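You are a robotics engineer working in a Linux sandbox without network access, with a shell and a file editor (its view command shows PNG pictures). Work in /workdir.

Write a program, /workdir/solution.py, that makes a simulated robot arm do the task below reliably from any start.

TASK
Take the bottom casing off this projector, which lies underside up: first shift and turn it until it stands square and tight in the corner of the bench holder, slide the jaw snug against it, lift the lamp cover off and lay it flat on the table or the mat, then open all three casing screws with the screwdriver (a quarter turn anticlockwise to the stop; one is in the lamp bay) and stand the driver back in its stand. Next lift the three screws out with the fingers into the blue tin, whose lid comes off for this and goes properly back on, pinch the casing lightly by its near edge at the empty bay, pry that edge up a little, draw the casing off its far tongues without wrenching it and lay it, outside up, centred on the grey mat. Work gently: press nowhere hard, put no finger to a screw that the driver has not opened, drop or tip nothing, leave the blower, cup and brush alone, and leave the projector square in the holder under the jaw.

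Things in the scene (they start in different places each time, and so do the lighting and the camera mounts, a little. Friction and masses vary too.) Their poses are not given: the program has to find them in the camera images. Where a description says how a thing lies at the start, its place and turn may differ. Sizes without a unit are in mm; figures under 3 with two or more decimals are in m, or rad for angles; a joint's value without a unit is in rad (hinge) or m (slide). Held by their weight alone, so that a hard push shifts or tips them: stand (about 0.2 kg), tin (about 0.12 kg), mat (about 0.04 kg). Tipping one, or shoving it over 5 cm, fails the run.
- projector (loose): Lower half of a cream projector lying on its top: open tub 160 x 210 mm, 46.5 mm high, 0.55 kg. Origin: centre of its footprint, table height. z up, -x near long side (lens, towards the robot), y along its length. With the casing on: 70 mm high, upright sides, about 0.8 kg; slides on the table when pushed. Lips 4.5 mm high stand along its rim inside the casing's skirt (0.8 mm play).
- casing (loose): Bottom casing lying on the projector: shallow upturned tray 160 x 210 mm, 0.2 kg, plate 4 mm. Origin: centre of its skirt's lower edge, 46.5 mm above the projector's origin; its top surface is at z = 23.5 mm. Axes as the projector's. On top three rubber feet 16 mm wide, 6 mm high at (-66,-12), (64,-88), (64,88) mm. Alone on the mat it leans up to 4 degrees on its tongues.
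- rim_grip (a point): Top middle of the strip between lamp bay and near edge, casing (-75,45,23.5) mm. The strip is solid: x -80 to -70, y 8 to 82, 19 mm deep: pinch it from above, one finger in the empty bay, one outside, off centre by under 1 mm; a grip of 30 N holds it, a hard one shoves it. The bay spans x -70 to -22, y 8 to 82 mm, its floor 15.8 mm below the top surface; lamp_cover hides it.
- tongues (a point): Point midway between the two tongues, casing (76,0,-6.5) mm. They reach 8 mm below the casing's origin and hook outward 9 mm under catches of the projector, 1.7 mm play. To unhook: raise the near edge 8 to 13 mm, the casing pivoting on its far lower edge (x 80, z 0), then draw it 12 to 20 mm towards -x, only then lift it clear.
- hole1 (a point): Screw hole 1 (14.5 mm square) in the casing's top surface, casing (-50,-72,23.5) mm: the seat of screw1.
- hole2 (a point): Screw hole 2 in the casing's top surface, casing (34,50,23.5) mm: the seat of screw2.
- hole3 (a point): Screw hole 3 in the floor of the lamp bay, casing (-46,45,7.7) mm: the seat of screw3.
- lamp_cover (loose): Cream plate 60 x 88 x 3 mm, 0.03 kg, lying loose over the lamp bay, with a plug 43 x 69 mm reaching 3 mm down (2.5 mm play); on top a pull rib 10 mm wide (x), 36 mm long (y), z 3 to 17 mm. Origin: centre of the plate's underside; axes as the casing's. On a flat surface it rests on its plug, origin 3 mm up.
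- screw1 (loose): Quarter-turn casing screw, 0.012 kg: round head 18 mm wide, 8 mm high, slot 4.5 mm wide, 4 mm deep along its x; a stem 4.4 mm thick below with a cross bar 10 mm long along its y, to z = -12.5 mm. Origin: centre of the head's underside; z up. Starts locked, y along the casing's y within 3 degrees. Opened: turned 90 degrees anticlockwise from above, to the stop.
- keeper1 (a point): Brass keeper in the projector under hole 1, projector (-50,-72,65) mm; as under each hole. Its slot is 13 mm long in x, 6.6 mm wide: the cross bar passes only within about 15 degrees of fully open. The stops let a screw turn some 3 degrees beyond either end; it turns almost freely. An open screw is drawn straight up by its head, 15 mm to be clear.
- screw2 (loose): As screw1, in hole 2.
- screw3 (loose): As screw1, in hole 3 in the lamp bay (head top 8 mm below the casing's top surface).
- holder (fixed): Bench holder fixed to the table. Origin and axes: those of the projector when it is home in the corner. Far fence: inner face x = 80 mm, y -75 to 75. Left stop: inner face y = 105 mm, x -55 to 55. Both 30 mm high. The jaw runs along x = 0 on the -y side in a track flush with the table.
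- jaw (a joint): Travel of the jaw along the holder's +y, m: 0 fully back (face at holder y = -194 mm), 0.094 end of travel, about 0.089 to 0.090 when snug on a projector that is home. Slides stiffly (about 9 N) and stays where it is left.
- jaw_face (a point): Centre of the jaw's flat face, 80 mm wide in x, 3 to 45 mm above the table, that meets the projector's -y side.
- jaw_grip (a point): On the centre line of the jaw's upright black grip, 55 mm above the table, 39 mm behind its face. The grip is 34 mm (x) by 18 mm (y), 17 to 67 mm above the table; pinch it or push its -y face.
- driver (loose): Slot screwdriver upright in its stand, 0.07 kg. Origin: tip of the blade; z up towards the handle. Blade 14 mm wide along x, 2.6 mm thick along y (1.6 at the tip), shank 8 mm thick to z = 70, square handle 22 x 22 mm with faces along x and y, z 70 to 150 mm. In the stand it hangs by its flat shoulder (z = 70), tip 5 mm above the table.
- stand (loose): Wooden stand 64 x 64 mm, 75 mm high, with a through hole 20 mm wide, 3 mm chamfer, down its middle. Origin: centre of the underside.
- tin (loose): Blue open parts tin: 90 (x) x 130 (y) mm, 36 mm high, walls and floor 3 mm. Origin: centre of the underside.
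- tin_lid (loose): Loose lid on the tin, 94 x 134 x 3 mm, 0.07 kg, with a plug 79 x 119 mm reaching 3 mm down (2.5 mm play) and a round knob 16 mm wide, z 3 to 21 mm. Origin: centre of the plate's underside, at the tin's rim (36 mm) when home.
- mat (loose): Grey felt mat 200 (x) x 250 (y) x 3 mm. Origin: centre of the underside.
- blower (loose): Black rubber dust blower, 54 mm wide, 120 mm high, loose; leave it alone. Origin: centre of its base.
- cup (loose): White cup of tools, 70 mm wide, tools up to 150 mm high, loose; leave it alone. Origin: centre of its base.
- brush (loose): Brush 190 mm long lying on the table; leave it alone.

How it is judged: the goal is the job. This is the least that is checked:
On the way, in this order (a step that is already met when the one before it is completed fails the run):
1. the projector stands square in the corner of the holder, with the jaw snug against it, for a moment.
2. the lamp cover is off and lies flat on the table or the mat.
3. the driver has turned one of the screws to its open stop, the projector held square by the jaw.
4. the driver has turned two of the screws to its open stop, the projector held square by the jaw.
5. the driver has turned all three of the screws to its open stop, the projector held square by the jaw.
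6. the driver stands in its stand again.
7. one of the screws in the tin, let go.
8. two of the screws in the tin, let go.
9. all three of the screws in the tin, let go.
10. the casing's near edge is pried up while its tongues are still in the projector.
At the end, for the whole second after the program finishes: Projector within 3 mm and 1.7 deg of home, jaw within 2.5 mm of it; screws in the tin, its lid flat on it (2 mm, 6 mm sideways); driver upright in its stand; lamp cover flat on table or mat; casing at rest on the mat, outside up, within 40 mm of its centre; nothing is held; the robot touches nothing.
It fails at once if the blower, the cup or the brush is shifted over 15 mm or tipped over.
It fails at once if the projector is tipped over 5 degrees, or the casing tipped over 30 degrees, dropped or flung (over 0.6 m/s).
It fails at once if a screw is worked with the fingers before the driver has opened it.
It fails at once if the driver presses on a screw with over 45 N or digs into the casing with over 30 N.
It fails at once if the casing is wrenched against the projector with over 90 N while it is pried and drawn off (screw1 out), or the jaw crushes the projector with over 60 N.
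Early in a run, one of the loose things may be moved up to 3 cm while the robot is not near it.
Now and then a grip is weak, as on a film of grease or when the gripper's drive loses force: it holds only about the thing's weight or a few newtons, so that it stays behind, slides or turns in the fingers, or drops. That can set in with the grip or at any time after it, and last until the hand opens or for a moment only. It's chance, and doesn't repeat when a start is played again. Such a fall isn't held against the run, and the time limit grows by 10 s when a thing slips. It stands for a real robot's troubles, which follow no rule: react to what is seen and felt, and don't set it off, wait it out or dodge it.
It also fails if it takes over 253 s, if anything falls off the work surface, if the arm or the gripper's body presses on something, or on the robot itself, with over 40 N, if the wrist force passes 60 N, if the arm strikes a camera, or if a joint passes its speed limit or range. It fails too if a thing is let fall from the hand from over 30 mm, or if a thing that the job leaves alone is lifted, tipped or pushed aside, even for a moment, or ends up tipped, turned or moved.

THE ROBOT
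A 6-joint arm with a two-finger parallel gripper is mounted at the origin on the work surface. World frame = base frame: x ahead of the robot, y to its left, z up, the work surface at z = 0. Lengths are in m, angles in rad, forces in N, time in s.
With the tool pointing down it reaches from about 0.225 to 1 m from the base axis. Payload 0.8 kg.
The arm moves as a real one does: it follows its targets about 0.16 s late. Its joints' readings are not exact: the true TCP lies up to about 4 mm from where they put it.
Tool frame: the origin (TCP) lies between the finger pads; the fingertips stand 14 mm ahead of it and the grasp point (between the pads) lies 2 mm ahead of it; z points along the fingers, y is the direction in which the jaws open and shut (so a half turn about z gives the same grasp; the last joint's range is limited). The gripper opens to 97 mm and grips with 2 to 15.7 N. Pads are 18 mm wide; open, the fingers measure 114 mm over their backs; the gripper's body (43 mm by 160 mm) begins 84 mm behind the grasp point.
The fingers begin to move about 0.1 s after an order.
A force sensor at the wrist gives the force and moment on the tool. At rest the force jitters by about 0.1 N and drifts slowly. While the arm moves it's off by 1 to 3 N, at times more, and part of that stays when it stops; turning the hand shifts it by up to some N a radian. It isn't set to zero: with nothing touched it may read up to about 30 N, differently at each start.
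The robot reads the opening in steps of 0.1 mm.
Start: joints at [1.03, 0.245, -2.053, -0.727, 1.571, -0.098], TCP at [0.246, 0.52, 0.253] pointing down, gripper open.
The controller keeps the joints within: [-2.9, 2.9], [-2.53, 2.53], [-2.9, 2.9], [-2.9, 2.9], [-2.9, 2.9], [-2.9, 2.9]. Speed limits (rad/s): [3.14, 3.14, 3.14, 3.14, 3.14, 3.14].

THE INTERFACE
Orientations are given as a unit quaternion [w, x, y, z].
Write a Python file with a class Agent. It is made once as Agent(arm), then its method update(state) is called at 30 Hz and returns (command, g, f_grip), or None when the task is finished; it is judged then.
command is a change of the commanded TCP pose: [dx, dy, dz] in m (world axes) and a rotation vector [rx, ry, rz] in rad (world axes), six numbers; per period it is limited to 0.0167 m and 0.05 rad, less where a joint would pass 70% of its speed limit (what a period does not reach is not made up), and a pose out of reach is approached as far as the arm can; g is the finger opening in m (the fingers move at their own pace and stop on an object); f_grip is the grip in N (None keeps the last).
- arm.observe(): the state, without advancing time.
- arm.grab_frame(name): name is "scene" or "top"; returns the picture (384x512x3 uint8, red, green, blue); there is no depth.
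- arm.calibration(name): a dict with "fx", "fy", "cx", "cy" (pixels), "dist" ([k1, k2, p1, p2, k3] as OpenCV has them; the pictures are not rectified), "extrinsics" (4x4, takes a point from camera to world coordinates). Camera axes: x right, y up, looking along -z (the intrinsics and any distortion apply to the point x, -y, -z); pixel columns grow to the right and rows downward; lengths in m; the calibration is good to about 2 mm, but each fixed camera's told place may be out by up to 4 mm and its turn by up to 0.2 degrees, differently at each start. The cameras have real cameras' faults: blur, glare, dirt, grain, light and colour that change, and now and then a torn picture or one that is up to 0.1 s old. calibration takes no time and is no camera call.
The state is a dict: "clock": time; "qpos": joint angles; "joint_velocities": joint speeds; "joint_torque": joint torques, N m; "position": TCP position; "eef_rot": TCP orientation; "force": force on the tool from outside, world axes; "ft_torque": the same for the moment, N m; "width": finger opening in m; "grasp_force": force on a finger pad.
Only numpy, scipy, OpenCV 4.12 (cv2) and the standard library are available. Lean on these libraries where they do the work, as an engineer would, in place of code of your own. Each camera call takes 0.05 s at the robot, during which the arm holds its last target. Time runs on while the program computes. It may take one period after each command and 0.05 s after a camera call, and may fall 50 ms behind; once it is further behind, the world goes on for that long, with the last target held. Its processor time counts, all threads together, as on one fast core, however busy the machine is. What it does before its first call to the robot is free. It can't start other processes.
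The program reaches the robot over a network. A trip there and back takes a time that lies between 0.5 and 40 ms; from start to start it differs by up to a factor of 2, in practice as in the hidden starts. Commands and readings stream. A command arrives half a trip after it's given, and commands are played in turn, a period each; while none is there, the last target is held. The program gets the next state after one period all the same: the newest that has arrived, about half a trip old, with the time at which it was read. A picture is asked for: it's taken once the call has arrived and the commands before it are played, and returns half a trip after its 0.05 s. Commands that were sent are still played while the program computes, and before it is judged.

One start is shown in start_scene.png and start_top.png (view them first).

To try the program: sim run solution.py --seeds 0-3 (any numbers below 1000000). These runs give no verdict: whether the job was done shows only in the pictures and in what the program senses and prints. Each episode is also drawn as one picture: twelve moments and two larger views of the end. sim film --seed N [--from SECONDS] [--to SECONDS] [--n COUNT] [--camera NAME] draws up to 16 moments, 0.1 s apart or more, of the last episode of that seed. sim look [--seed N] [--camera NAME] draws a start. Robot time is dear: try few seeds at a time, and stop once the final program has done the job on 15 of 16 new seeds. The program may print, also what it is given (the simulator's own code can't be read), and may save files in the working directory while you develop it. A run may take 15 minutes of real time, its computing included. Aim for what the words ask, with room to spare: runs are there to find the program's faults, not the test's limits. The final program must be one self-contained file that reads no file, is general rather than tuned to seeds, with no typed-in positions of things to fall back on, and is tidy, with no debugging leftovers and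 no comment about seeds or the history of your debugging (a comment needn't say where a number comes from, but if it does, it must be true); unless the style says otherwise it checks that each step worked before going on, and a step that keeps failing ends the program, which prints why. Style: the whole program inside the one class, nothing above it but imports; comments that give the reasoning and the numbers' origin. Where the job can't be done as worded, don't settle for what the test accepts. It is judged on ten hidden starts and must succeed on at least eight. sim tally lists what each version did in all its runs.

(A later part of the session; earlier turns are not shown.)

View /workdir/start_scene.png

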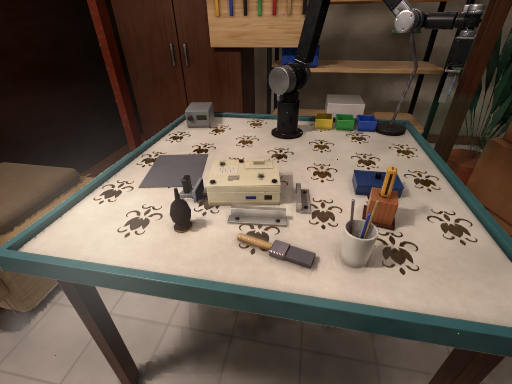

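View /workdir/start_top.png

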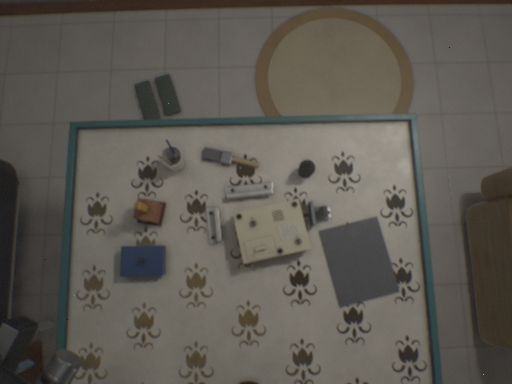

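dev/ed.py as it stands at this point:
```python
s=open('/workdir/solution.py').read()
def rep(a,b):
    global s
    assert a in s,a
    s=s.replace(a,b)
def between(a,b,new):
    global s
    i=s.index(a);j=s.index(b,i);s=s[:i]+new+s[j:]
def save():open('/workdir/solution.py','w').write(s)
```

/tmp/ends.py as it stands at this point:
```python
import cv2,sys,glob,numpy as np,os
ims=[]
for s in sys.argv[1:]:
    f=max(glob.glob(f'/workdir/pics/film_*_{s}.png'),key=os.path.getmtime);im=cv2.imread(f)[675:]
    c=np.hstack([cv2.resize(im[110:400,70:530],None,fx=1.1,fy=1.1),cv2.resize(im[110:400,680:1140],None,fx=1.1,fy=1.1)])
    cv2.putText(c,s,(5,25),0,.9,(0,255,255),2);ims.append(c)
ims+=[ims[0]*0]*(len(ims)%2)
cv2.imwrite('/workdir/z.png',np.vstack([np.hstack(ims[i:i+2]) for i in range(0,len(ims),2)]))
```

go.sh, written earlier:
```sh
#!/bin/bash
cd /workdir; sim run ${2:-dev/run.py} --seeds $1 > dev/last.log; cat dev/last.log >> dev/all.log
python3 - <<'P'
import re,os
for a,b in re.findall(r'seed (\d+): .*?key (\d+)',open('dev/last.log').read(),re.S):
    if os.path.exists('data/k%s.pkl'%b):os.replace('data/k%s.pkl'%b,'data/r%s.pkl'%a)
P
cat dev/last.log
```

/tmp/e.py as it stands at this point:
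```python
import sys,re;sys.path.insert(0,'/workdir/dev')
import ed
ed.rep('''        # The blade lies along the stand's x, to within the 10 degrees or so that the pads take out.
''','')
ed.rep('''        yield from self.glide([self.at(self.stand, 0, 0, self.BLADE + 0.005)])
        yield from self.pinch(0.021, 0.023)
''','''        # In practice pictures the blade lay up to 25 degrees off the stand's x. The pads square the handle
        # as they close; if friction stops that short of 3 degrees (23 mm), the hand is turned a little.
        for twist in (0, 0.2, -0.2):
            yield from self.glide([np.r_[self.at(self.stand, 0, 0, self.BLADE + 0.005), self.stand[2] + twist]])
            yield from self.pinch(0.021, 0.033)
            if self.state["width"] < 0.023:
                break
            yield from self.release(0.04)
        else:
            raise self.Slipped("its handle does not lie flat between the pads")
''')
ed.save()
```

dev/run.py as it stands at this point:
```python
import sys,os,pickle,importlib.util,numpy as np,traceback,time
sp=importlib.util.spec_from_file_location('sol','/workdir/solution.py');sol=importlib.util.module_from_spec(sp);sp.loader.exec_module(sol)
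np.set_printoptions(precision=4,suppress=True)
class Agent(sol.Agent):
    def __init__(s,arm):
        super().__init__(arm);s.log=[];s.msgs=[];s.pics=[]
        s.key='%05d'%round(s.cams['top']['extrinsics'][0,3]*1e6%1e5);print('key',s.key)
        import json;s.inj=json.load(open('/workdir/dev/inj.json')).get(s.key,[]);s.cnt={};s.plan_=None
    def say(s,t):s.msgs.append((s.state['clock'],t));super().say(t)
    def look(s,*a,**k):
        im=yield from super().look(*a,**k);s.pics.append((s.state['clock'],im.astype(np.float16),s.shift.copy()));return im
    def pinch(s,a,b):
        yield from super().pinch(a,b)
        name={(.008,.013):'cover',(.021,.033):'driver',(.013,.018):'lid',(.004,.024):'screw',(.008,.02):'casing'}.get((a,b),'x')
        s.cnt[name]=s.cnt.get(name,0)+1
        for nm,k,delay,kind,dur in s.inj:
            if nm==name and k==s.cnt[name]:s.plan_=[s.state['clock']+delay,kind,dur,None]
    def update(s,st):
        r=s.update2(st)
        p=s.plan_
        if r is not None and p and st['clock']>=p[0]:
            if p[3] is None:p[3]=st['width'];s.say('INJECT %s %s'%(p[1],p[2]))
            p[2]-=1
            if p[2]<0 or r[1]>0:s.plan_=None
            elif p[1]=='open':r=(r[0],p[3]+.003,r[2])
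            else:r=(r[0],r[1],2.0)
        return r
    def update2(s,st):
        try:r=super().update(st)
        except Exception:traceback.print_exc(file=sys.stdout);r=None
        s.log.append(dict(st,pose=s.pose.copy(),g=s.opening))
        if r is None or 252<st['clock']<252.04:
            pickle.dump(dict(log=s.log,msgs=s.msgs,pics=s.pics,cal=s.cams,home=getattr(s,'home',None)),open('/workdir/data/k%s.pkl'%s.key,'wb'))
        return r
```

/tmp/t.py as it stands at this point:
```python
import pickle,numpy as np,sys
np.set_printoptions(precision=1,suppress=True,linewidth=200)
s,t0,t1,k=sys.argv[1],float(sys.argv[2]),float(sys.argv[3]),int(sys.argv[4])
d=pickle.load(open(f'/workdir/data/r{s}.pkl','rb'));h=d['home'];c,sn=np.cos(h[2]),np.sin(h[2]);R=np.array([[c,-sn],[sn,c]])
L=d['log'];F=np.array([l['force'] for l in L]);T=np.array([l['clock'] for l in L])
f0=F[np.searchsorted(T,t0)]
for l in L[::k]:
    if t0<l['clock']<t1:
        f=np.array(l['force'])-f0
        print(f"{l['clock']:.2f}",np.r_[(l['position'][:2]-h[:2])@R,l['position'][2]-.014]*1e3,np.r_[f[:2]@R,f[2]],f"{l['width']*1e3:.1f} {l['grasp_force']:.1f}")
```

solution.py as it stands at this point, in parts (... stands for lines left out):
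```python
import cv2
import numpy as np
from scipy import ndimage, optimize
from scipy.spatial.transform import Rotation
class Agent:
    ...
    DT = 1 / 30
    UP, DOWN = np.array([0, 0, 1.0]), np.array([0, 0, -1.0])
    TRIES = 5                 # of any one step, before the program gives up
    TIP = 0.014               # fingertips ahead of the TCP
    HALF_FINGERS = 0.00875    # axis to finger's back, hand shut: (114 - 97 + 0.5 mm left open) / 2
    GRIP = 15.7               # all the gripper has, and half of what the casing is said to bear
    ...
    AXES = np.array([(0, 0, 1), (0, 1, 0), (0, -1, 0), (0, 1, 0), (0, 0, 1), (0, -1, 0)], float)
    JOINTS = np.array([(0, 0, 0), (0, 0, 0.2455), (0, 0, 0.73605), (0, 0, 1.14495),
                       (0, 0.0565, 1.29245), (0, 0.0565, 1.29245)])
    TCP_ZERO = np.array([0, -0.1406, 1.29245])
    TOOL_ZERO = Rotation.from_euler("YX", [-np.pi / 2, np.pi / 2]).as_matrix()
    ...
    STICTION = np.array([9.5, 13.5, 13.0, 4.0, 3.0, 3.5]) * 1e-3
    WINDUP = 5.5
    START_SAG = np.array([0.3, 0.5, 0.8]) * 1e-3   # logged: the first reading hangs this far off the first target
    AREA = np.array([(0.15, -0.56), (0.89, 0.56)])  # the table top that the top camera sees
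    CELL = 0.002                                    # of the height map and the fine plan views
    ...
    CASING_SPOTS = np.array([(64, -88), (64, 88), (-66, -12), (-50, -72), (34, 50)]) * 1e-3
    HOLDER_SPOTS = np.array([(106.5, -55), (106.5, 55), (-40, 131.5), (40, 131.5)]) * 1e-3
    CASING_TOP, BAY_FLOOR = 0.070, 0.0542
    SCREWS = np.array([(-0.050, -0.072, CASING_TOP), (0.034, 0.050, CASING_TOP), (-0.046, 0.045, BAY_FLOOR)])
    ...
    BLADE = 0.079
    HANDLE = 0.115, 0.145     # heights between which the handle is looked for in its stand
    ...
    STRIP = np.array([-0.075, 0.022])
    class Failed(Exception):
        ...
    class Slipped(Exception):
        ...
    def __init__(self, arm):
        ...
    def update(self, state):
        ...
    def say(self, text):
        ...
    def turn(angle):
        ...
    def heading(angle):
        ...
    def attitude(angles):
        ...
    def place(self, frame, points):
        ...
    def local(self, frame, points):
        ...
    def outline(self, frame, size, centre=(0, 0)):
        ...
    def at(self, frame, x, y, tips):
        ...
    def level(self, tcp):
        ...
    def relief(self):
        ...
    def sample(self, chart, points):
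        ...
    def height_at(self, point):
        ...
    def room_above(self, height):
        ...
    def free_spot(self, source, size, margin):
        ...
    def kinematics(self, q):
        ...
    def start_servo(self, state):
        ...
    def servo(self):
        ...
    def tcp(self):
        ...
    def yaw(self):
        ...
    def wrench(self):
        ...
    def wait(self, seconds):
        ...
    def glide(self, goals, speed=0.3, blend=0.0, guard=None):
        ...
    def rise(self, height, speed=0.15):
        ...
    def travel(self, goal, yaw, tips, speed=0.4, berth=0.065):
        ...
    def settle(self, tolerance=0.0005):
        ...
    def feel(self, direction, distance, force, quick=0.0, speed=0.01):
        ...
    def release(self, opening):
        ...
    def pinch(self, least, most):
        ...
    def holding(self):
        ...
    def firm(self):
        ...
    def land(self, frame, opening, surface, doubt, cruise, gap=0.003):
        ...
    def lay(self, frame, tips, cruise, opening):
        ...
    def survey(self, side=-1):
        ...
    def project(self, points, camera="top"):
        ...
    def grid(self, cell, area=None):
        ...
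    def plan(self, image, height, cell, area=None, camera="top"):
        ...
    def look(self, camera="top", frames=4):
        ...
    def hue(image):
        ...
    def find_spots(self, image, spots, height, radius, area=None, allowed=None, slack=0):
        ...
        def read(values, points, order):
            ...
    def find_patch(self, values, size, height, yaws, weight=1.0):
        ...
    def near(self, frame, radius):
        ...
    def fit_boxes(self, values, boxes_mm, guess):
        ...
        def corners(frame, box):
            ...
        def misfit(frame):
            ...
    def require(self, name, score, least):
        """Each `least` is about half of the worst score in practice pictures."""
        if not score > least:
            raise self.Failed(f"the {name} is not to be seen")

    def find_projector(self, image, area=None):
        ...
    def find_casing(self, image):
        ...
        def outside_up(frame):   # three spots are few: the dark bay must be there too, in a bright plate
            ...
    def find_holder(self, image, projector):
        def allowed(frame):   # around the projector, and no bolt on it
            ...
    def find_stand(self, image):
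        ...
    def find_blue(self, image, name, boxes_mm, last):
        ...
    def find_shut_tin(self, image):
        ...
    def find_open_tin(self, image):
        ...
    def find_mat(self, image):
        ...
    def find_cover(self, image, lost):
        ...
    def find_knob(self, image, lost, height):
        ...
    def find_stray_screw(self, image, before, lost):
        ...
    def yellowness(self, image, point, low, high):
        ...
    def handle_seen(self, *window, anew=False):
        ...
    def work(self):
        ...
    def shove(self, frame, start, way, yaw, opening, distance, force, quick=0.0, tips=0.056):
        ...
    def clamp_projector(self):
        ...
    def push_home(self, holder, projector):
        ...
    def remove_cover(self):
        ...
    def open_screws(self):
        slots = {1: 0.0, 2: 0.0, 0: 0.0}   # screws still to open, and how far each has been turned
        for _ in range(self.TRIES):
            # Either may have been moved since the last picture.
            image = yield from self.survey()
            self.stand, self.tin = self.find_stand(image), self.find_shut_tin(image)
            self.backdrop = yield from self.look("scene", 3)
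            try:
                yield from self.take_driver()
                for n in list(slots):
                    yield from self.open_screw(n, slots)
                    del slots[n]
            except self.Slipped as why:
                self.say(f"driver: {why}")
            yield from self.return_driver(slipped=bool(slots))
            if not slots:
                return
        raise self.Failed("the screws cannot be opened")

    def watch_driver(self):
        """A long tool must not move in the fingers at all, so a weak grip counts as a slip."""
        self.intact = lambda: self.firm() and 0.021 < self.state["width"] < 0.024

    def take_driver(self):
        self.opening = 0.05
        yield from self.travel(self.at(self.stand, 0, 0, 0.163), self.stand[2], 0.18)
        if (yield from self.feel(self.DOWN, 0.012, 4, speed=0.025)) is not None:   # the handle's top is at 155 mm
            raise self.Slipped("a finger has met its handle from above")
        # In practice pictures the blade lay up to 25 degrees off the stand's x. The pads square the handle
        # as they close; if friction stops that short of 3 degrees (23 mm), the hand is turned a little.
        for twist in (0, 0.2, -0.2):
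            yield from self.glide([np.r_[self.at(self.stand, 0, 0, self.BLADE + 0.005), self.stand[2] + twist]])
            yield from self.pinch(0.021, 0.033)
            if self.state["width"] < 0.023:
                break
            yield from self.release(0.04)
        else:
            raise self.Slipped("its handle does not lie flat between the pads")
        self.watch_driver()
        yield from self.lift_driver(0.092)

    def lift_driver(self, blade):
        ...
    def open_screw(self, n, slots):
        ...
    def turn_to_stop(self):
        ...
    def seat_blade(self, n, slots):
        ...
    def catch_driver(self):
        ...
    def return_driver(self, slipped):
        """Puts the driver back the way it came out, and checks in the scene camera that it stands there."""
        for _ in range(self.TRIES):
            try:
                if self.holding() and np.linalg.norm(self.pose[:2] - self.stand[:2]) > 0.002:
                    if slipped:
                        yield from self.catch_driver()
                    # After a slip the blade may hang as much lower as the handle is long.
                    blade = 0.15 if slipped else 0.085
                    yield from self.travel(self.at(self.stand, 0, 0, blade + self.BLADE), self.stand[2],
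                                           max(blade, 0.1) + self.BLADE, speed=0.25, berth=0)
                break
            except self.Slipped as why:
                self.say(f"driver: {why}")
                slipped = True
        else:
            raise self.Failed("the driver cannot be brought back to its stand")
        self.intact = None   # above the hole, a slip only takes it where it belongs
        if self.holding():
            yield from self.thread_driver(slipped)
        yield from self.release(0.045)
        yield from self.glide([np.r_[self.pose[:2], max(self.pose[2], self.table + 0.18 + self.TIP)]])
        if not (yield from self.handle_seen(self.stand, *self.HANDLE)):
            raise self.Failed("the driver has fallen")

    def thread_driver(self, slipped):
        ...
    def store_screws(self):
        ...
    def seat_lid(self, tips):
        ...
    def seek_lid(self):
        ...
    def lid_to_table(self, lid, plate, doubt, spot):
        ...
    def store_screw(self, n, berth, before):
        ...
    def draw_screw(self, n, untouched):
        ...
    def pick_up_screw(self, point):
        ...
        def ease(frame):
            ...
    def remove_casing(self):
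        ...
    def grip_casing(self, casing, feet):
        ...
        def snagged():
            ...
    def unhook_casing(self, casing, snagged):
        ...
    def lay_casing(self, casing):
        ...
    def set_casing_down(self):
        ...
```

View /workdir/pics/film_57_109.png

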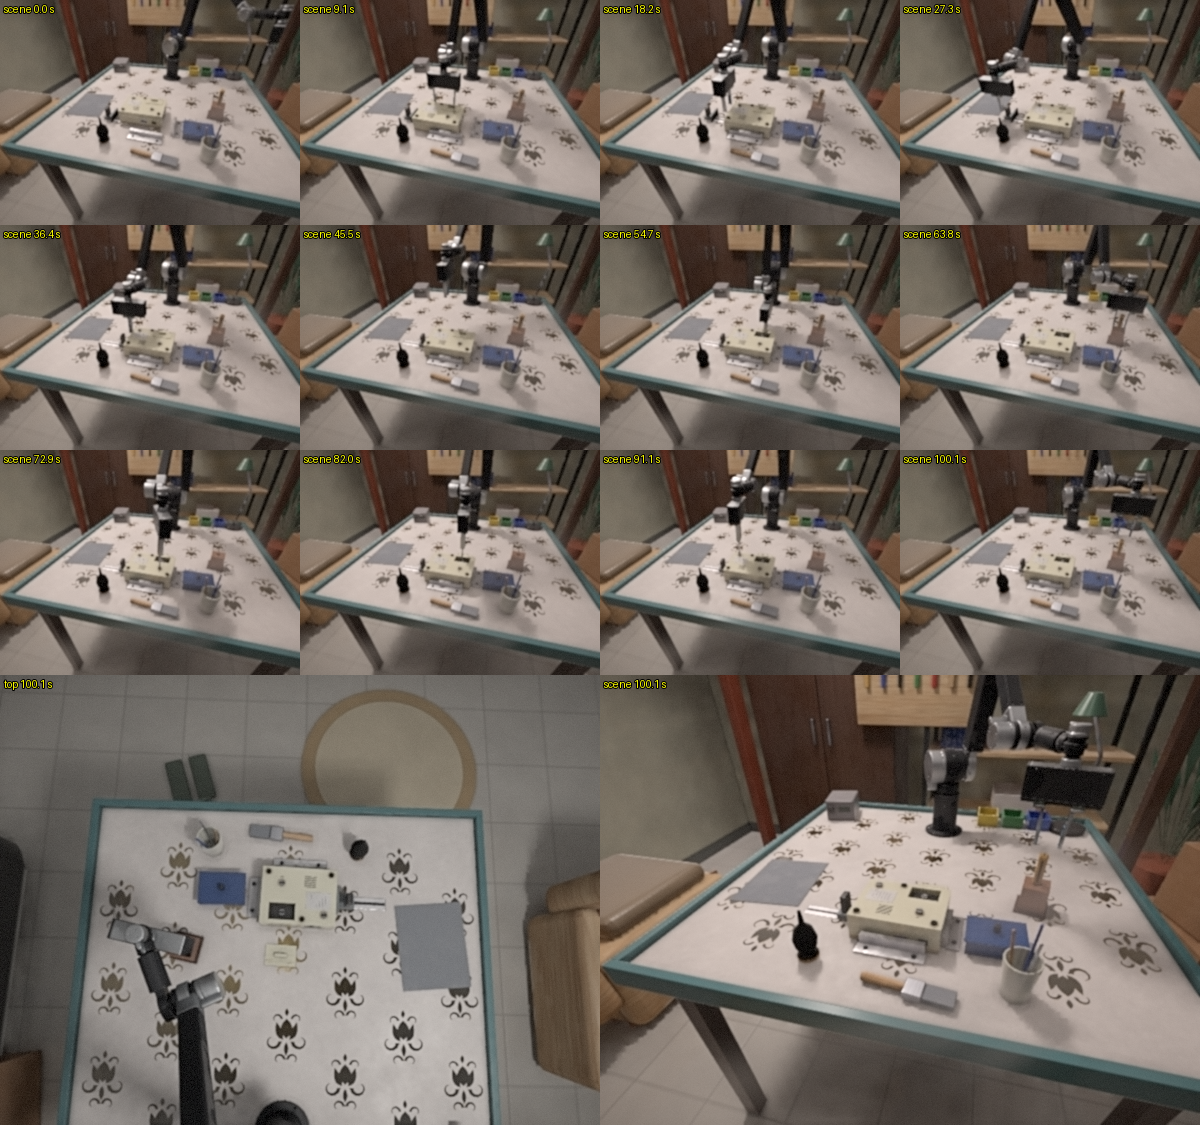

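```bash
cd /workdir && cat > /tmp/e.py <<'P'
import sys,re;sys.path.insert(0,'/workdir/dev')
import ed
ed.between("    def take_driver(self):","        # In practice pictures the blade lay",'''    def straddle_handle(self, tips):
        """Lowers the open fingers around the handle in the stand, slowly past its top (155 mm)."""
        self.opening = 0.05
        yield from self.travel(self.at(self.stand, 0, 0, 0.163), self.stand[2], 0.18)
        if (yield from self.feel(self.DOWN, 0.012, 4, speed=0.025)) is not None:
            raise self.Slipped("a finger has met the driver's handle from above")
        yield from self.glide([self.at(self.stand, 0, 0, tips)])

    def take_driver(self):
        yield from self.straddle_handle(self.BLADE + 0.005)
''')
ed.rep("yield from self.glide([np.r_[self.at(self.stand, 0, 0, self.BLADE + 0.005), self.stand[2] + twist]])","yield from self.glide([np.r_[self.pose[:3], self.stand[2] + twist]])")
ed.rep('''        if not (yield from self.handle_seen(self.stand, *self.HANDLE)):
            raise self.Failed("the driver has fallen")
''','''        if (yield from self.handle_seen(self.stand, *self.HANDLE)):
            return
        try:   # glare or dirt on the lens can hide its colour, so the fingers have the last word
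            yield from self.straddle_handle(0.12)
            yield from self.pinch(0.021, 0.033)
        except self.Slipped as why:
            raise self.Failed(f"the driver does not stand in its stand: {why}")
        yield from self.release(0.045)
        yield from self.rise(0.06)
''')
ed.rep('"""Puts the driver back the way it came out, and checks in the scene camera that it stands there."""','"""Puts the driver back the way it came out, and checks that it stands there."""')
ed.rep("# Either may have been moved since the last picture.","# Stand and tin may have been moved since the last picture.")
ed.save()
P
python3 /tmp/e.py; sim run solution.py --seeds 109,110-112 | tee -a dev/final.log
```

```text
seed 109: ran (185.64 s, 0.67 s of it while the program computed)
  peaks (forces smoothed over 0.04 s; joint_speed as a share of its limit): {'wrist_N': 26.2, 'joint_speed': 0.58}
  printed:
      39.9 s  the projector is home under the jaw
      47.0 s  the lamp cover lies on the table
      90.2 s  the screws are open and the driver is in its stand
     113.6 s  screw 2: it has moved in the fingers or left them
     141.7 s  the screws are in the tin and its lid is on
     150.7 s  casing: it has moved in the fingers or left them
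     184.3 s  the casing lies on the mat
seed 110: ran (167.77 s, 0.65 s of it while the program computed)
  peaks (forces smoothed over 0.04 s; joint_speed as a share of its limit): {'wrist_N': 24.86, 'joint_speed': 0.57}
  printed:
      39.0 s  the projector is home under the jaw
      46.1 s  the lamp cover lies on the table
      87.1 s  the screws are open and the driver is in its stand
     102.6 s  screw 1: it has moved in the fingers or left them
     139.0 s  the screws are in the tin and its lid is on
     166.5 s  the casing lies on the mat
seed 111: ran (161.42 s, 0.68 s of it while the program computed)
  peaks (forces smoothed over 0.04 s; joint_speed as a share of its limit): {'wrist_N': 23.94, 'joint_speed': 0.59}
  printed:
      39.9 s  the projector is home under the jaw
      47.1 s  the lamp cover lies on the table
      92.2 s  the screws are open and the driver is in its stand
     133.1 s  the screws are in the tin and its lid is on
     160.1 s  the casing lies on the mat
seed 112: ran (156.22 s, 0.82 s of it while the program computed)
  peaks (forces smoothed over 0.04 s; joint_speed as a share of its limit): {'wrist_N': 25.19, 'joint_speed': 0.59}
  printed:
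      37.5 s  the projector is home under the jaw
      44.6 s  the lamp cover lies on the table
      88.2 s  the screws are open and the driver is in its stand
     128.6 s  the screws are in the tin and its lid is on
     154.9 s  the casing lies on the mat
seed 109 drawn, picture: /workdir/pics/film_61_109.png
seed 110 drawn, picture: /workdir/pics/film_61_110.png
seed 111 drawn, picture: /workdir/pics/film_61_111.png
seed 112 drawn, picture: /workdir/pics/film_61_112.png
4 run
```

```bash
cd /workdir && python3 - <<'P'
s=open('dev/run.py').read()
s=s.replace("        if r is None or 252<st","        if st['clock']>104:r=None\n        if r is None or 252<st")
s=s.replace("    def update(s,st):","""    def handle_seen(s,*w,anew=False):
        r=yield from super().handle_seen(*w,anew=anew)
        if not anew:s.say('camera said %s; forced to False'%r)
        return r and anew
    def update(s,st):""")
open('dev/short.py','w').write(s)
P
dev/go.sh 106 dev/short.py; python3 /tmp/t.py 106 85 96 12; python3 /tmp/ends.py 107 108 109 110 111 112
```

View /workdir/z.png

```text
seed 106: ran (105.34 s, 0.53 s of it while the program computed)
  peaks (forces smoothed over 0.04 s; joint_speed as a share of its limit): {'wrist_N': 26.18, 'joint_speed': 0.57}
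  printed:
    key 12488
      39.5 s  the projector is home under the jaw
      46.8 s  the lamp cover lies on the table
      87.8 s  camera said True; forced to False
      91.5 s  the screws are open and the driver is in its stand
seed 106 drawn, picture: /workdir/pics/film_62_106.png
1 run
85.22 [-23.  253.9 116.1] [ 0.4 -0.4  0.5] 21.9 15.7
85.62 [-23.  253.9 100.1] [-0.4 -0.6  0.9] 21.9 15.7
86.03 [-23.  253.9  88.8] [-0.3  0.4  0.4] 21.9 15.7
86.42 [-23.  253.9  84.8] [-0.4  0.1  0.8] 21.9 15.7
86.83 [-23.  253.9  83.9] [-0.6 -0.2  1.3] 40.8 0.0
87.22 [-24.4 253.4  96.3] [ 1.  -0.5  1. ] 45.0 0.0
87.62 [-22.9 253.9 167.6] [-1.5  0.3  0.1] 45.0 0.0
88.25 [-22.3 254.  177.7] [ 0.2 -0.4  2. ] 49.3 0.0
88.65 [-23.2 253.7 162.3] [-1.  -0.7  1. ] 50.0 0.0
89.05 [-23.1 253.8 155.2] [-1.3 -0.3  0.6] 50.0 0.0
89.45 [-23.  253.8 148.3] [-0.7 -0.5  0.9] 50.0 0.0
89.85 [-23.8 253.5 120. ] [-0.6 -0.1  0.8] 50.0 0.0
90.25 [-23.  253.8 119.6] [-1.  -0.6  0.7] 35.2 0.0
90.65 [-23.1 253.8 119.6] [-0.9 -0.8  0.9] 24.3 0.0
91.05 [-23.2 253.7 120.6] [-1.  -0.7  0.9] 45.0 0.0
91.45 [-22.7 253.9 164. ] [-0.7 -1.5  1.7] 45.0 0.0
91.85 [-32.3 270.  179.9] [-0.6 -2.5  1. ] 40.1 0.0
92.25 [-79.5 348.1 181.6] [-0.9 -0.7  1.4] 39.9 0.0
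92.65 [-104.   385.   159.4] [ 0.  -1.2  0.2] 39.9 0.0
93.05 [-103.   386.2   73.8] [ 0.  -1.3  1.1] 39.9 0.0
93.45 [-104.9  385.    47.6] [-0.7 -0.8  0.9] 39.9 0.0
93.85 [-106.   384.9   45.9] [-0.6 -0.4  1.1] 39.9 0.0
94.25 [-106.2  384.8   41.7] [-0.8 -0.5  1.2] 39.9 0.0
94.65 [-105.7  385.2   38.6] [-2.7 -2.7  8.1] 39.9 3.4
95.05 [-106.3  384.8   43. ] [-0.9 -0.7  1.3] 39.9 0.0
95.45 [-106.2  384.8   41.7] [-0.6 -0.9  1.3] 39.8 0.0
95.85 [-106.2  384.9   41.6] [-0.8 -1.1  2. ] 15.4 15.7
```

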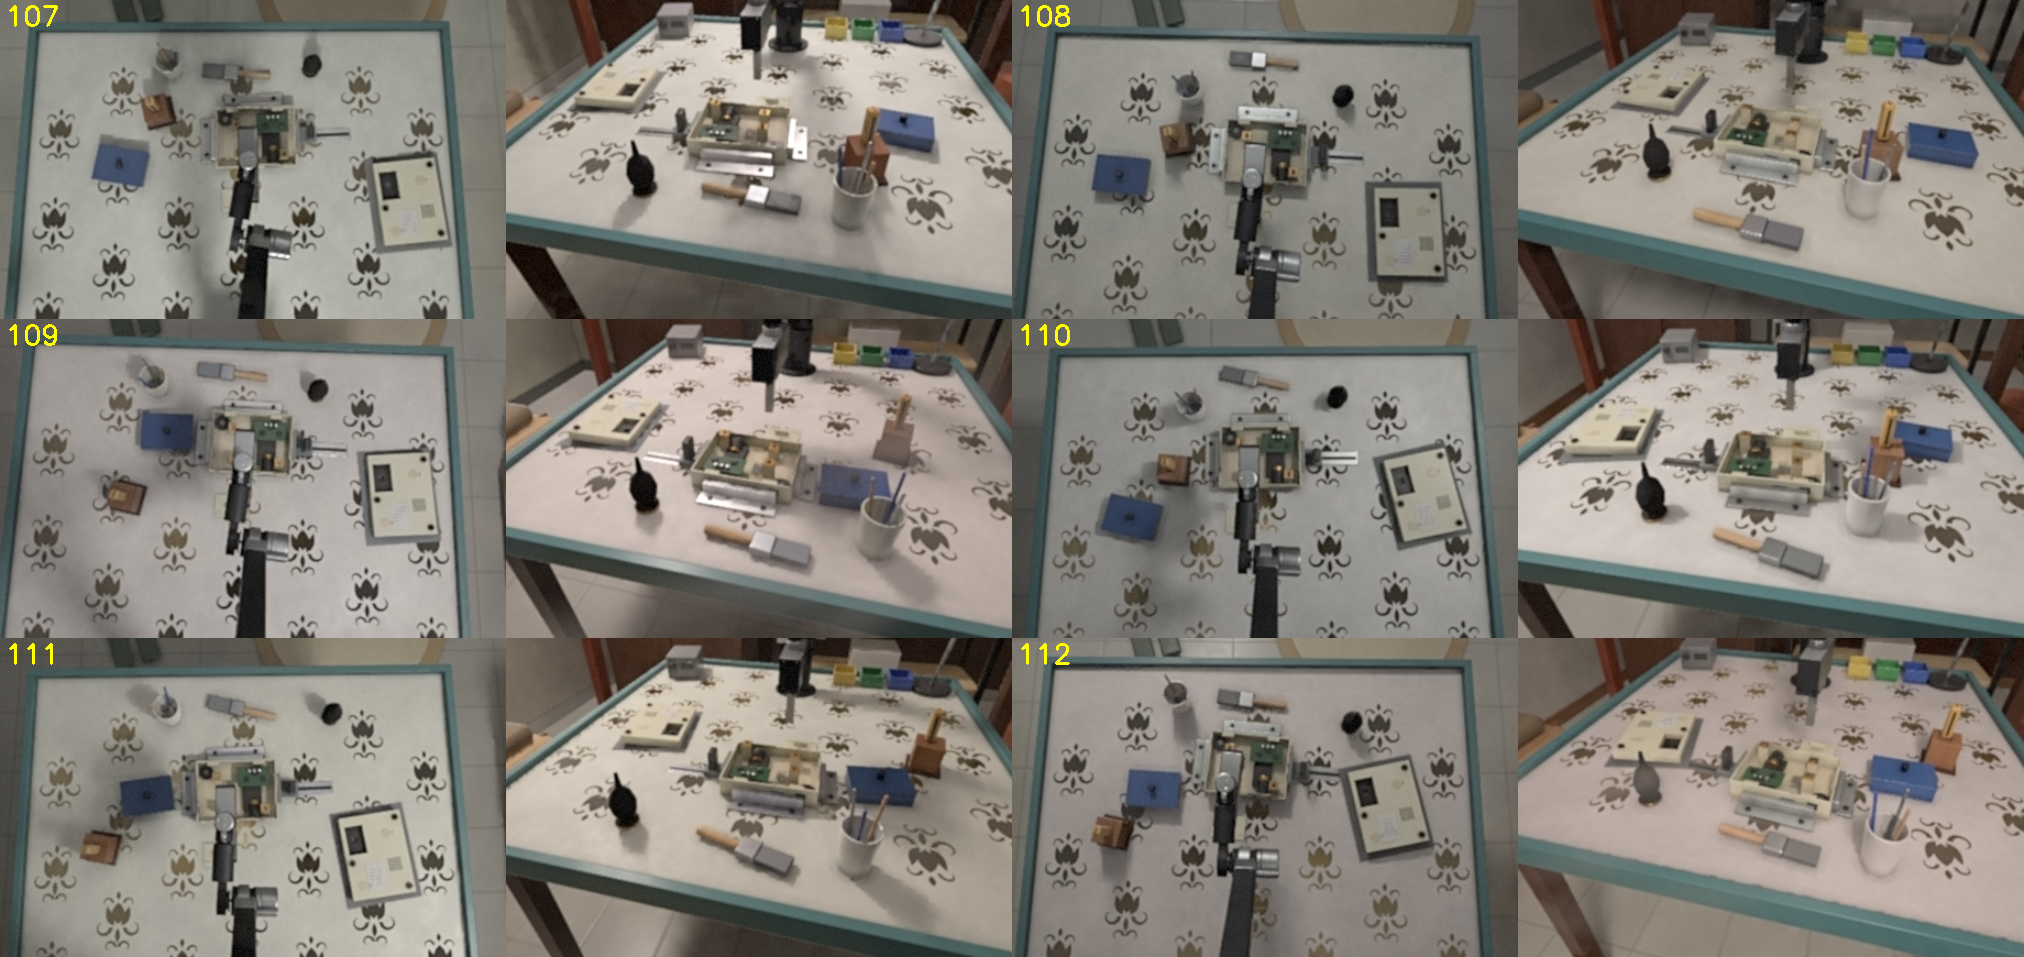

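```bash
cd /workdir && sed -i 's/"""Each `least` is about half of the worst score in practice pictures."""/"""Each `least` is about half of the worst score in practice pictures, or lower."""/' solution.py && awk 'length>120{print FNR": "length}' solution.py; python3 - <<'P'
import ast,re
src=open('/workdir/solution.py').read();t=ast.parse(src)
print([type(n).__name__ for n in t.body])
c=t.body[-1]
for n in c.body:
    names=[n.name] if hasattr(n,'name') else [x.id for tg in getattr(n,'targets',[]) for x in ast.walk(tg) if isinstance(x,ast.Name)]
    for k in names:
        if not re.search(r'self\.%s\b'%k,src):print('unused',k)
    if isinstance(n,ast.FunctionDef):
        st={x.id for x in ast.walk(n) if isinstance(x,ast.Name) and isinstance(x.ctx,ast.Store)}|{a.arg for a in n.args.args}
        ld={x.id for x in ast.walk(n) if isinstance(x,ast.Name) and isinstance(x.ctx,ast.Load)}
        if st-ld-{'_','self'}:print(n.name,st-ld-{'_','self'})
P
grep -n -i "seed\|debug\|todo" solution.py; md5sum solution.py; sim run solution.py --seeds 200-203 | tee -a dev/final2.log
```

```text
['Import', 'Import', 'ImportFrom', 'ImportFrom', 'ClassDef']
unused __init__
unused update
92af2922f0fd58bcaf379225cc962369  solution.py
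seed 200: ran (177.87 s, 0.91 s of it while the program computed)
  peaks (forces smoothed over 0.04 s; joint_speed as a share of its limit): {'wrist_N': 26.82, 'joint_speed': 0.6}
  printed:
      39.3 s  the projector is home under the jaw
      46.4 s  the lamp cover lies on the table
      54.6 s  driver: it has moved in the fingers or left them
      64.5 s  driver: it has moved in the fingers or left them
     109.1 s  the screws are open and the driver is in its stand
     151.1 s  the screws are in the tin and its lid is on
     176.6 s  the casing lies on the mat
seed 201: ran (159.59 s, 1.07 s of it while the program computed)
  peaks (forces smoothed over 0.04 s; joint_speed as a share of its limit): {'wrist_N': 23.54, 'joint_speed': 0.57}
  printed:
      38.8 s  the projector is home under the jaw
      46.0 s  the lamp cover lies on the table
      86.8 s  the screws are open and the driver is in its stand
     130.6 s  the screws are in the tin and its lid is on
     158.3 s  the casing lies on the mat
seed 202: ran (166.17 s, 0.78 s of it while the program computed)
  peaks (forces smoothed over 0.04 s; joint_speed as a share of its limit): {'wrist_N': 25.33, 'joint_speed': 0.59}
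  printed:
      38.3 s  the projector is home under the jaw
      45.4 s  the lamp cover lies on the table
      95.4 s  the screws are open and the driver is in its stand
     137.1 s  the screws are in the tin and its lid is on
     164.9 s  the casing lies on the mat
seed 203: ran (191.05 s, 0.88 s of it while the program computed)
  peaks (forces smoothed over 0.04 s; joint_speed as a share of its limit): {'wrist_N': 44.88, 'joint_speed': 0.58}
  printed:
      37.0 s  the projector is home under the jaw
      44.2 s  the lamp cover lies on the table
      54.2 s  driver: it has moved in the fingers or left them
     107.9 s  the screws are open and the driver is in its stand
     151.9 s  the screws are in the tin and its lid is on
     156.3 s  casing: it has moved in the fingers or left them
     189.7 s  the casing lies on the mat
seed 200 drawn, picture: /workdir/pics/film_66_200.png
seed 201 drawn, picture: /workdir/pics/film_66_201.png
seed 202 drawn, picture: /workdir/pics/film_66_202.png
seed 203 drawn, picture: /workdir/pics/film_66_203.png
4 run
```

```bash
cd /workdir && sim film --seed 203 --from 53 --to 71 --n 16 --camera scene; sim film --seed 203 --from 155 --to 172 --n 16 --camera scene; sim film --seed 202 --from 52 --to 94 --n 16 --camera scene; sim tally | tail -8
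```

```text
picture: /workdir/pics/part_6_203.png
picture: /workdir/pics/part_7_203.png
picture: /workdir/pics/part_8_202.png
version 6, dev/run.py: 4 runs, on seeds 0,2,11,13; peak wrist force 22 N, highest fall 1 mm, largest shift of a thing to be left alone 0 mm
version 7, dev/run.py: 20 runs, on seeds 3-5,7-10,12,14,103-106; peak wrist force 59 N, highest fall 67 mm, largest shift of a thing to be left alone 0 mm
version 8, solution.py: 4 runs, on seeds 100-103; peak wrist force 62 N, highest fall 1 mm, largest shift of a thing to be left alone 0 mm
version 9, dev/short.py: 1 runs, on seeds 103; peak wrist force 26 N, highest fall 0 mm, largest shift of a thing to be left alone 0 mm
version 10, solution.py: 4 runs, on seeds 103,107-109; peak wrist force 28 N, highest fall 1 mm, largest shift of a thing to be left alone 0 mm
version 11, solution.py: 4 runs, on seeds 109-112; peak wrist force 26 N, highest fall 6 mm, largest shift of a thing to be left alone 0 mm
version 12, dev/short.py: 1 runs, on seeds 106; peak wrist force 26 N, highest fall 0 mm, largest shift of a thing to be left alone 0 mm
version 13, solution.py as it stands: 4 runs, on seeds 200-203; peak wrist force 45 N, highest fall 1 mm, largest shift of a thing to be left alone 0 mm
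```

View /workdir/pics/part_6_203.png

View /workdir/pics/part_7_203.png

View /workdir/pics/part_8_202.png

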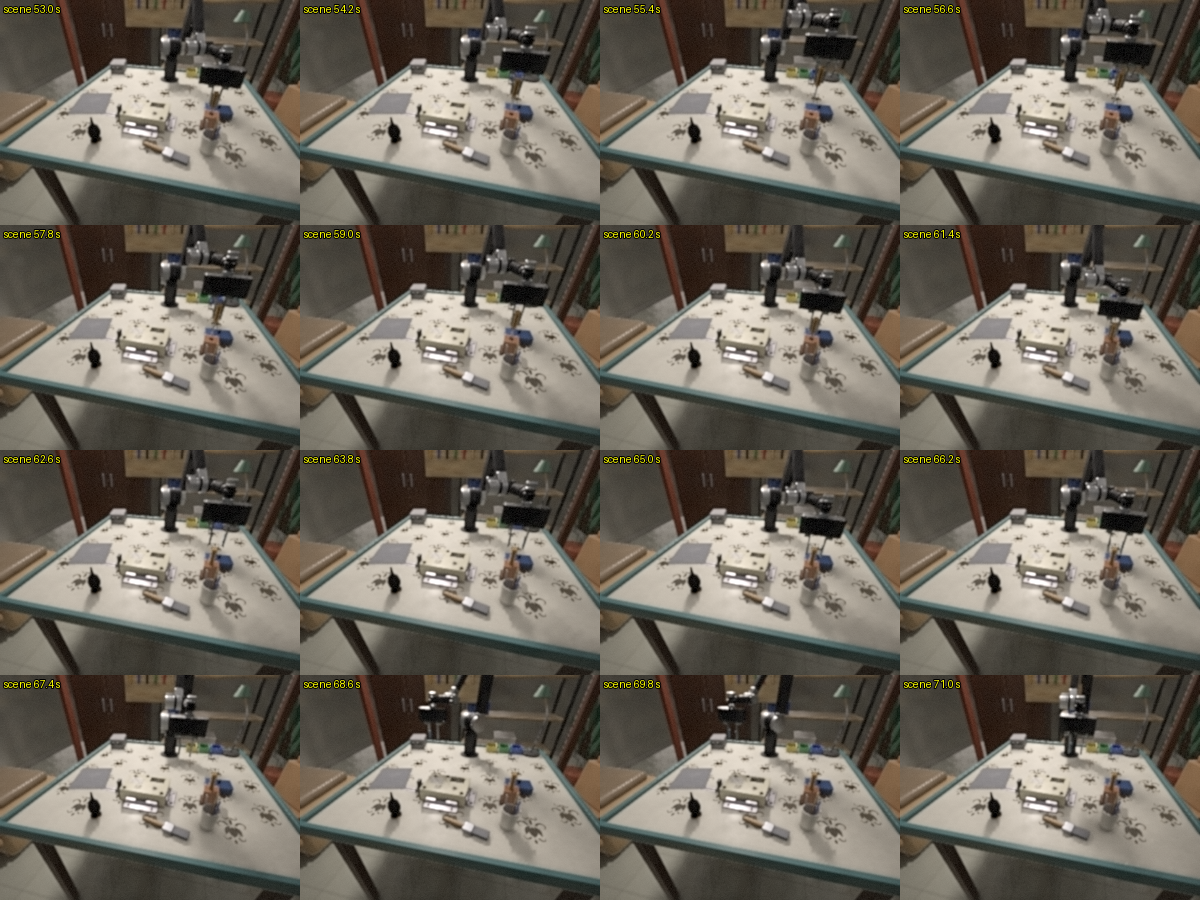

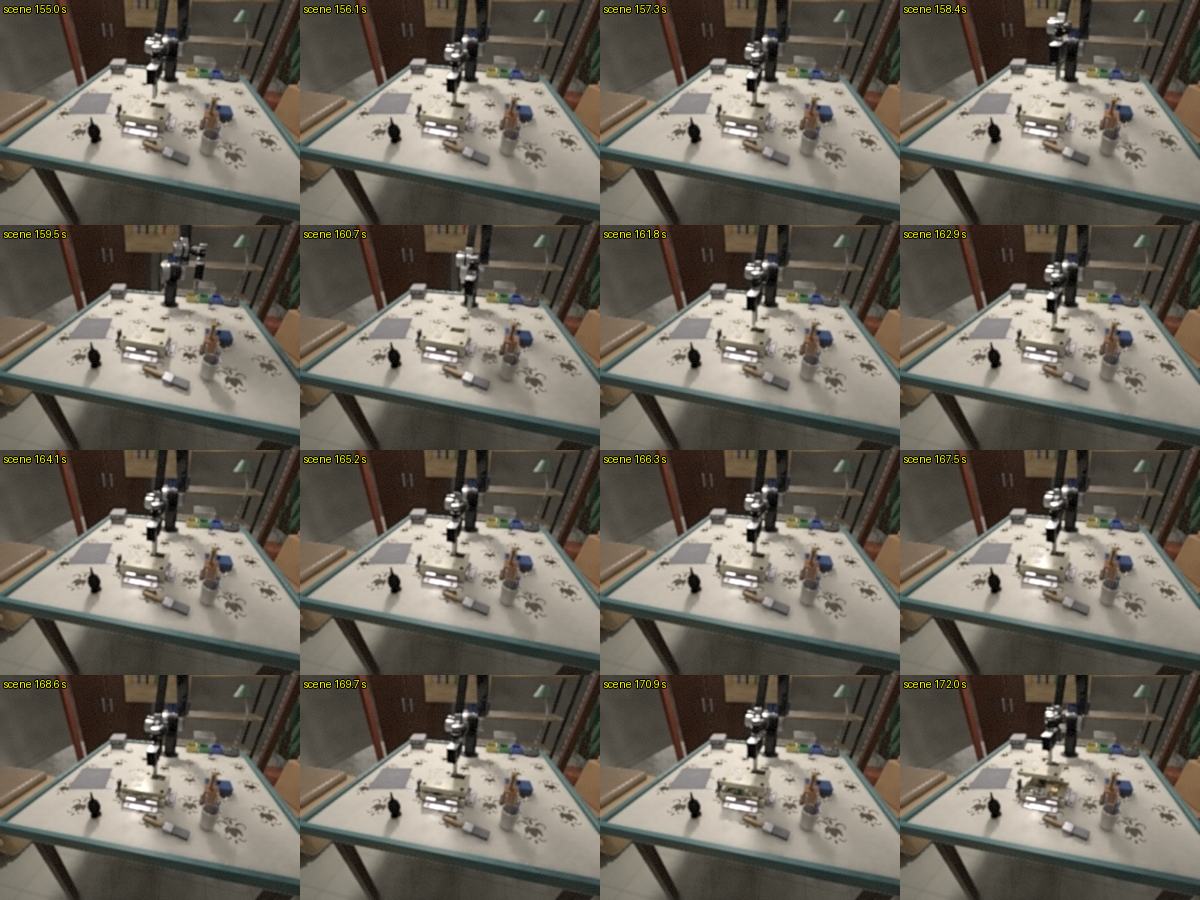

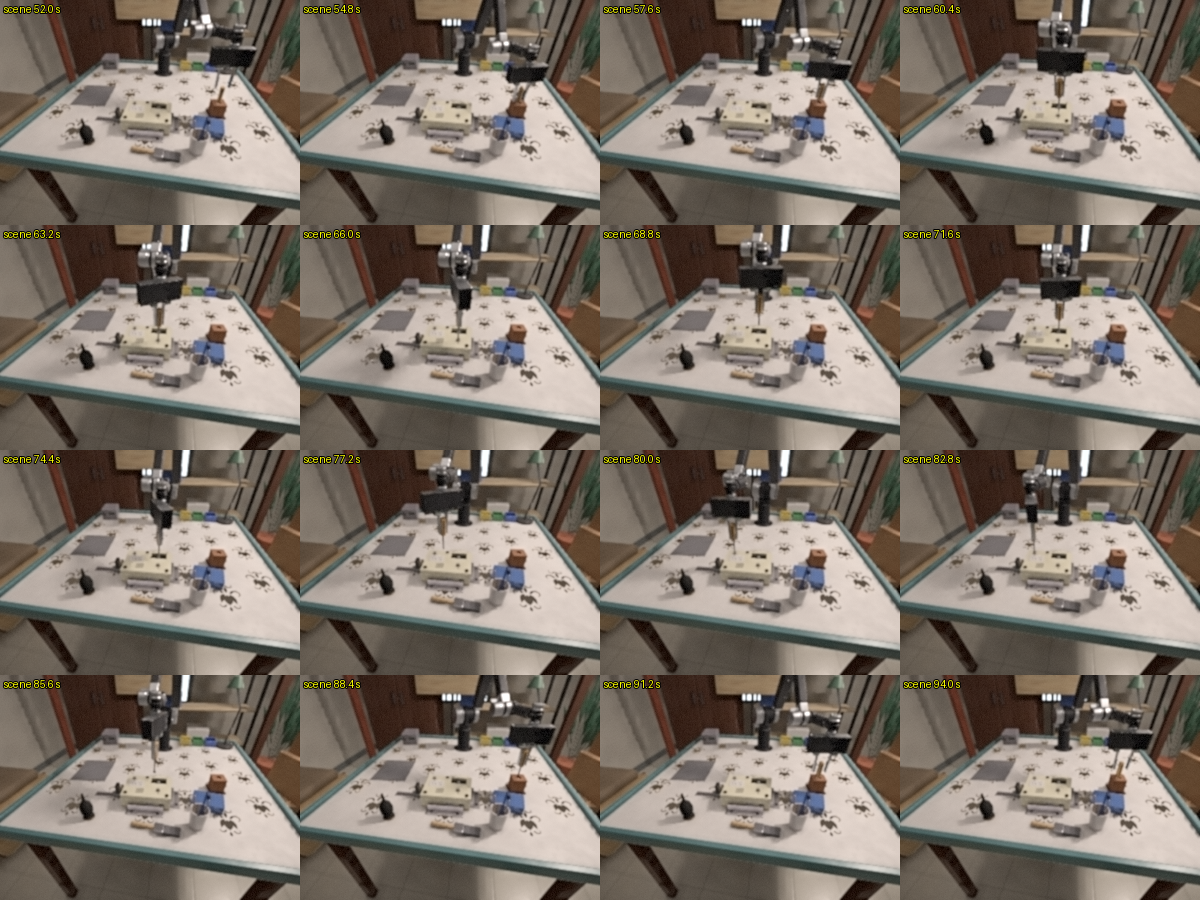

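```bash
cd /workdir && sed -i "s/.get(s.key,\[\])/;s.inj=s.inj.get(s.key,s.inj.get('*',[]))/" dev/run.py && echo '{"*":[["driver",1,1.0,"weak",14],["casing",1,0.0,"weak",60]]}' > dev/inj.json && dev/go.sh 203; cat > /tmp/pk.py <<'P'
import pickle,numpy as np,sys
from scipy import ndimage
for s in sys.argv[1:]:
    d=pickle.load(open(f'/workdir/data/r{s}.pkl','rb'));L=d['log'];F=np.array([l['force'] for l in L]);T=np.array([l['clock'] for l in L])
    n=np.linalg.norm(F-ndimage.median_filter(F,(301,1)),axis=1)
    print(s,[(round(T[i],1),round(n[i])) for i in np.nonzero((n==ndimage.maximum_filter(n,31))&(n>13))[0]])
P
python3 /tmp/pk.py 203 3 5 9 10 104 105
```

```text
seed 203: ran (183.68 s, 0.86 s of it while the program computed)
  peaks (forces smoothed over 0.04 s; joint_speed as a share of its limit): {'wrist_N': 51.8, 'joint_speed': 0.58}
  printed:
    key 44221
      36.9 s  the projector is home under the jaw
      44.1 s  the lamp cover lies on the table
      53.3 s  INJECT weak 14
      53.3 s  driver: it has moved in the fingers or left them
     100.2 s  the screws are open and the driver is in its stand
     144.1 s  the screws are in the tin and its lid is on
     148.5 s  INJECT weak 60
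     148.5 s  casing: it has moved in the fingers or left them
     182.3 s  the casing lies on the mat
seed 203 drawn, picture: /workdir/pics/film_67_203.png
1 run
203 [(np.float64(8.8), 27), (np.float64(15.9), 15), (np.float64(20.4), 29), (np.float64(28.6), 17), (np.float64(37.0), 13), (np.float64(43.8), 28), (np.float64(57.3), 19), (np.float64(103.4), 15), (np.float64(108.9), 18), (np.float64(149.9), 52), (np.float64(157.8), 17), (np.float64(169.7), 15), (np.float64(181.0), 16)]
3 [(np.float64(9.0), 22), (np.float64(16.8), 14), (np.float64(21.3), 24), (np.float64(30.4), 16), (np.float64(38.8), 14), (np.float64(45.5), 18), (np.float64(62.5), 17), (np.float64(102.6), 14), (np.float64(107.3), 15), (np.float64(149.1), 17), (np.float64(157.7), 16), (np.float64(180.5), 14)]
5 [(np.float64(9.3), 25), (np.float64(16.6), 14), (np.float64(21.1), 26), (np.float64(29.7), 16), (np.float64(38.2), 14), (np.float64(44.6), 18), (np.float64(88.7), 17), (np.float64(94.1), 20), (np.float64(135.9), 16), (np.float64(144.1), 15), (np.float64(156.6), 18), (np.float64(165.9), 15)]
9 [(np.float64(8.3), 24), (np.float64(15.9), 15), (np.float64(20.4), 27), (np.float64(29.1), 17), (np.float64(44.3), 17), (np.float64(132.5), 15), (np.float64(141.1), 15), (np.float64(163.2), 14)]
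10 [(np.float64(9.1), 25), (np.float64(16.7), 15), (np.float64(21.2), 24), (np.float64(30.1), 15), (np.float64(45.2), 16), (np.float64(106.6), 16), (np.float64(148.0), 18), (np.float64(156.6), 14), (np.float64(178.9), 14)]
104 [(np.float64(6.2), 14), (np.float64(8.9), 26), (np.float64(16.6), 14), (np.float64(21.0), 27), (np.float64(29.9), 16), (np.float64(45.2), 22), (np.float64(147.5), 22), (np.float64(157.3), 15)]
105 [(np.float64(8.7), 24), (np.float64(15.8), 15), (np.float64(20.2), 26), (np.float64(28.4), 16), (np.float64(36.8), 13), (np.float64(43.6), 18), (np.float64(93.3), 14), (np.float64(107.2), 15), (np.float64(165.1), 17), (np.float64(175.0), 15)]
```

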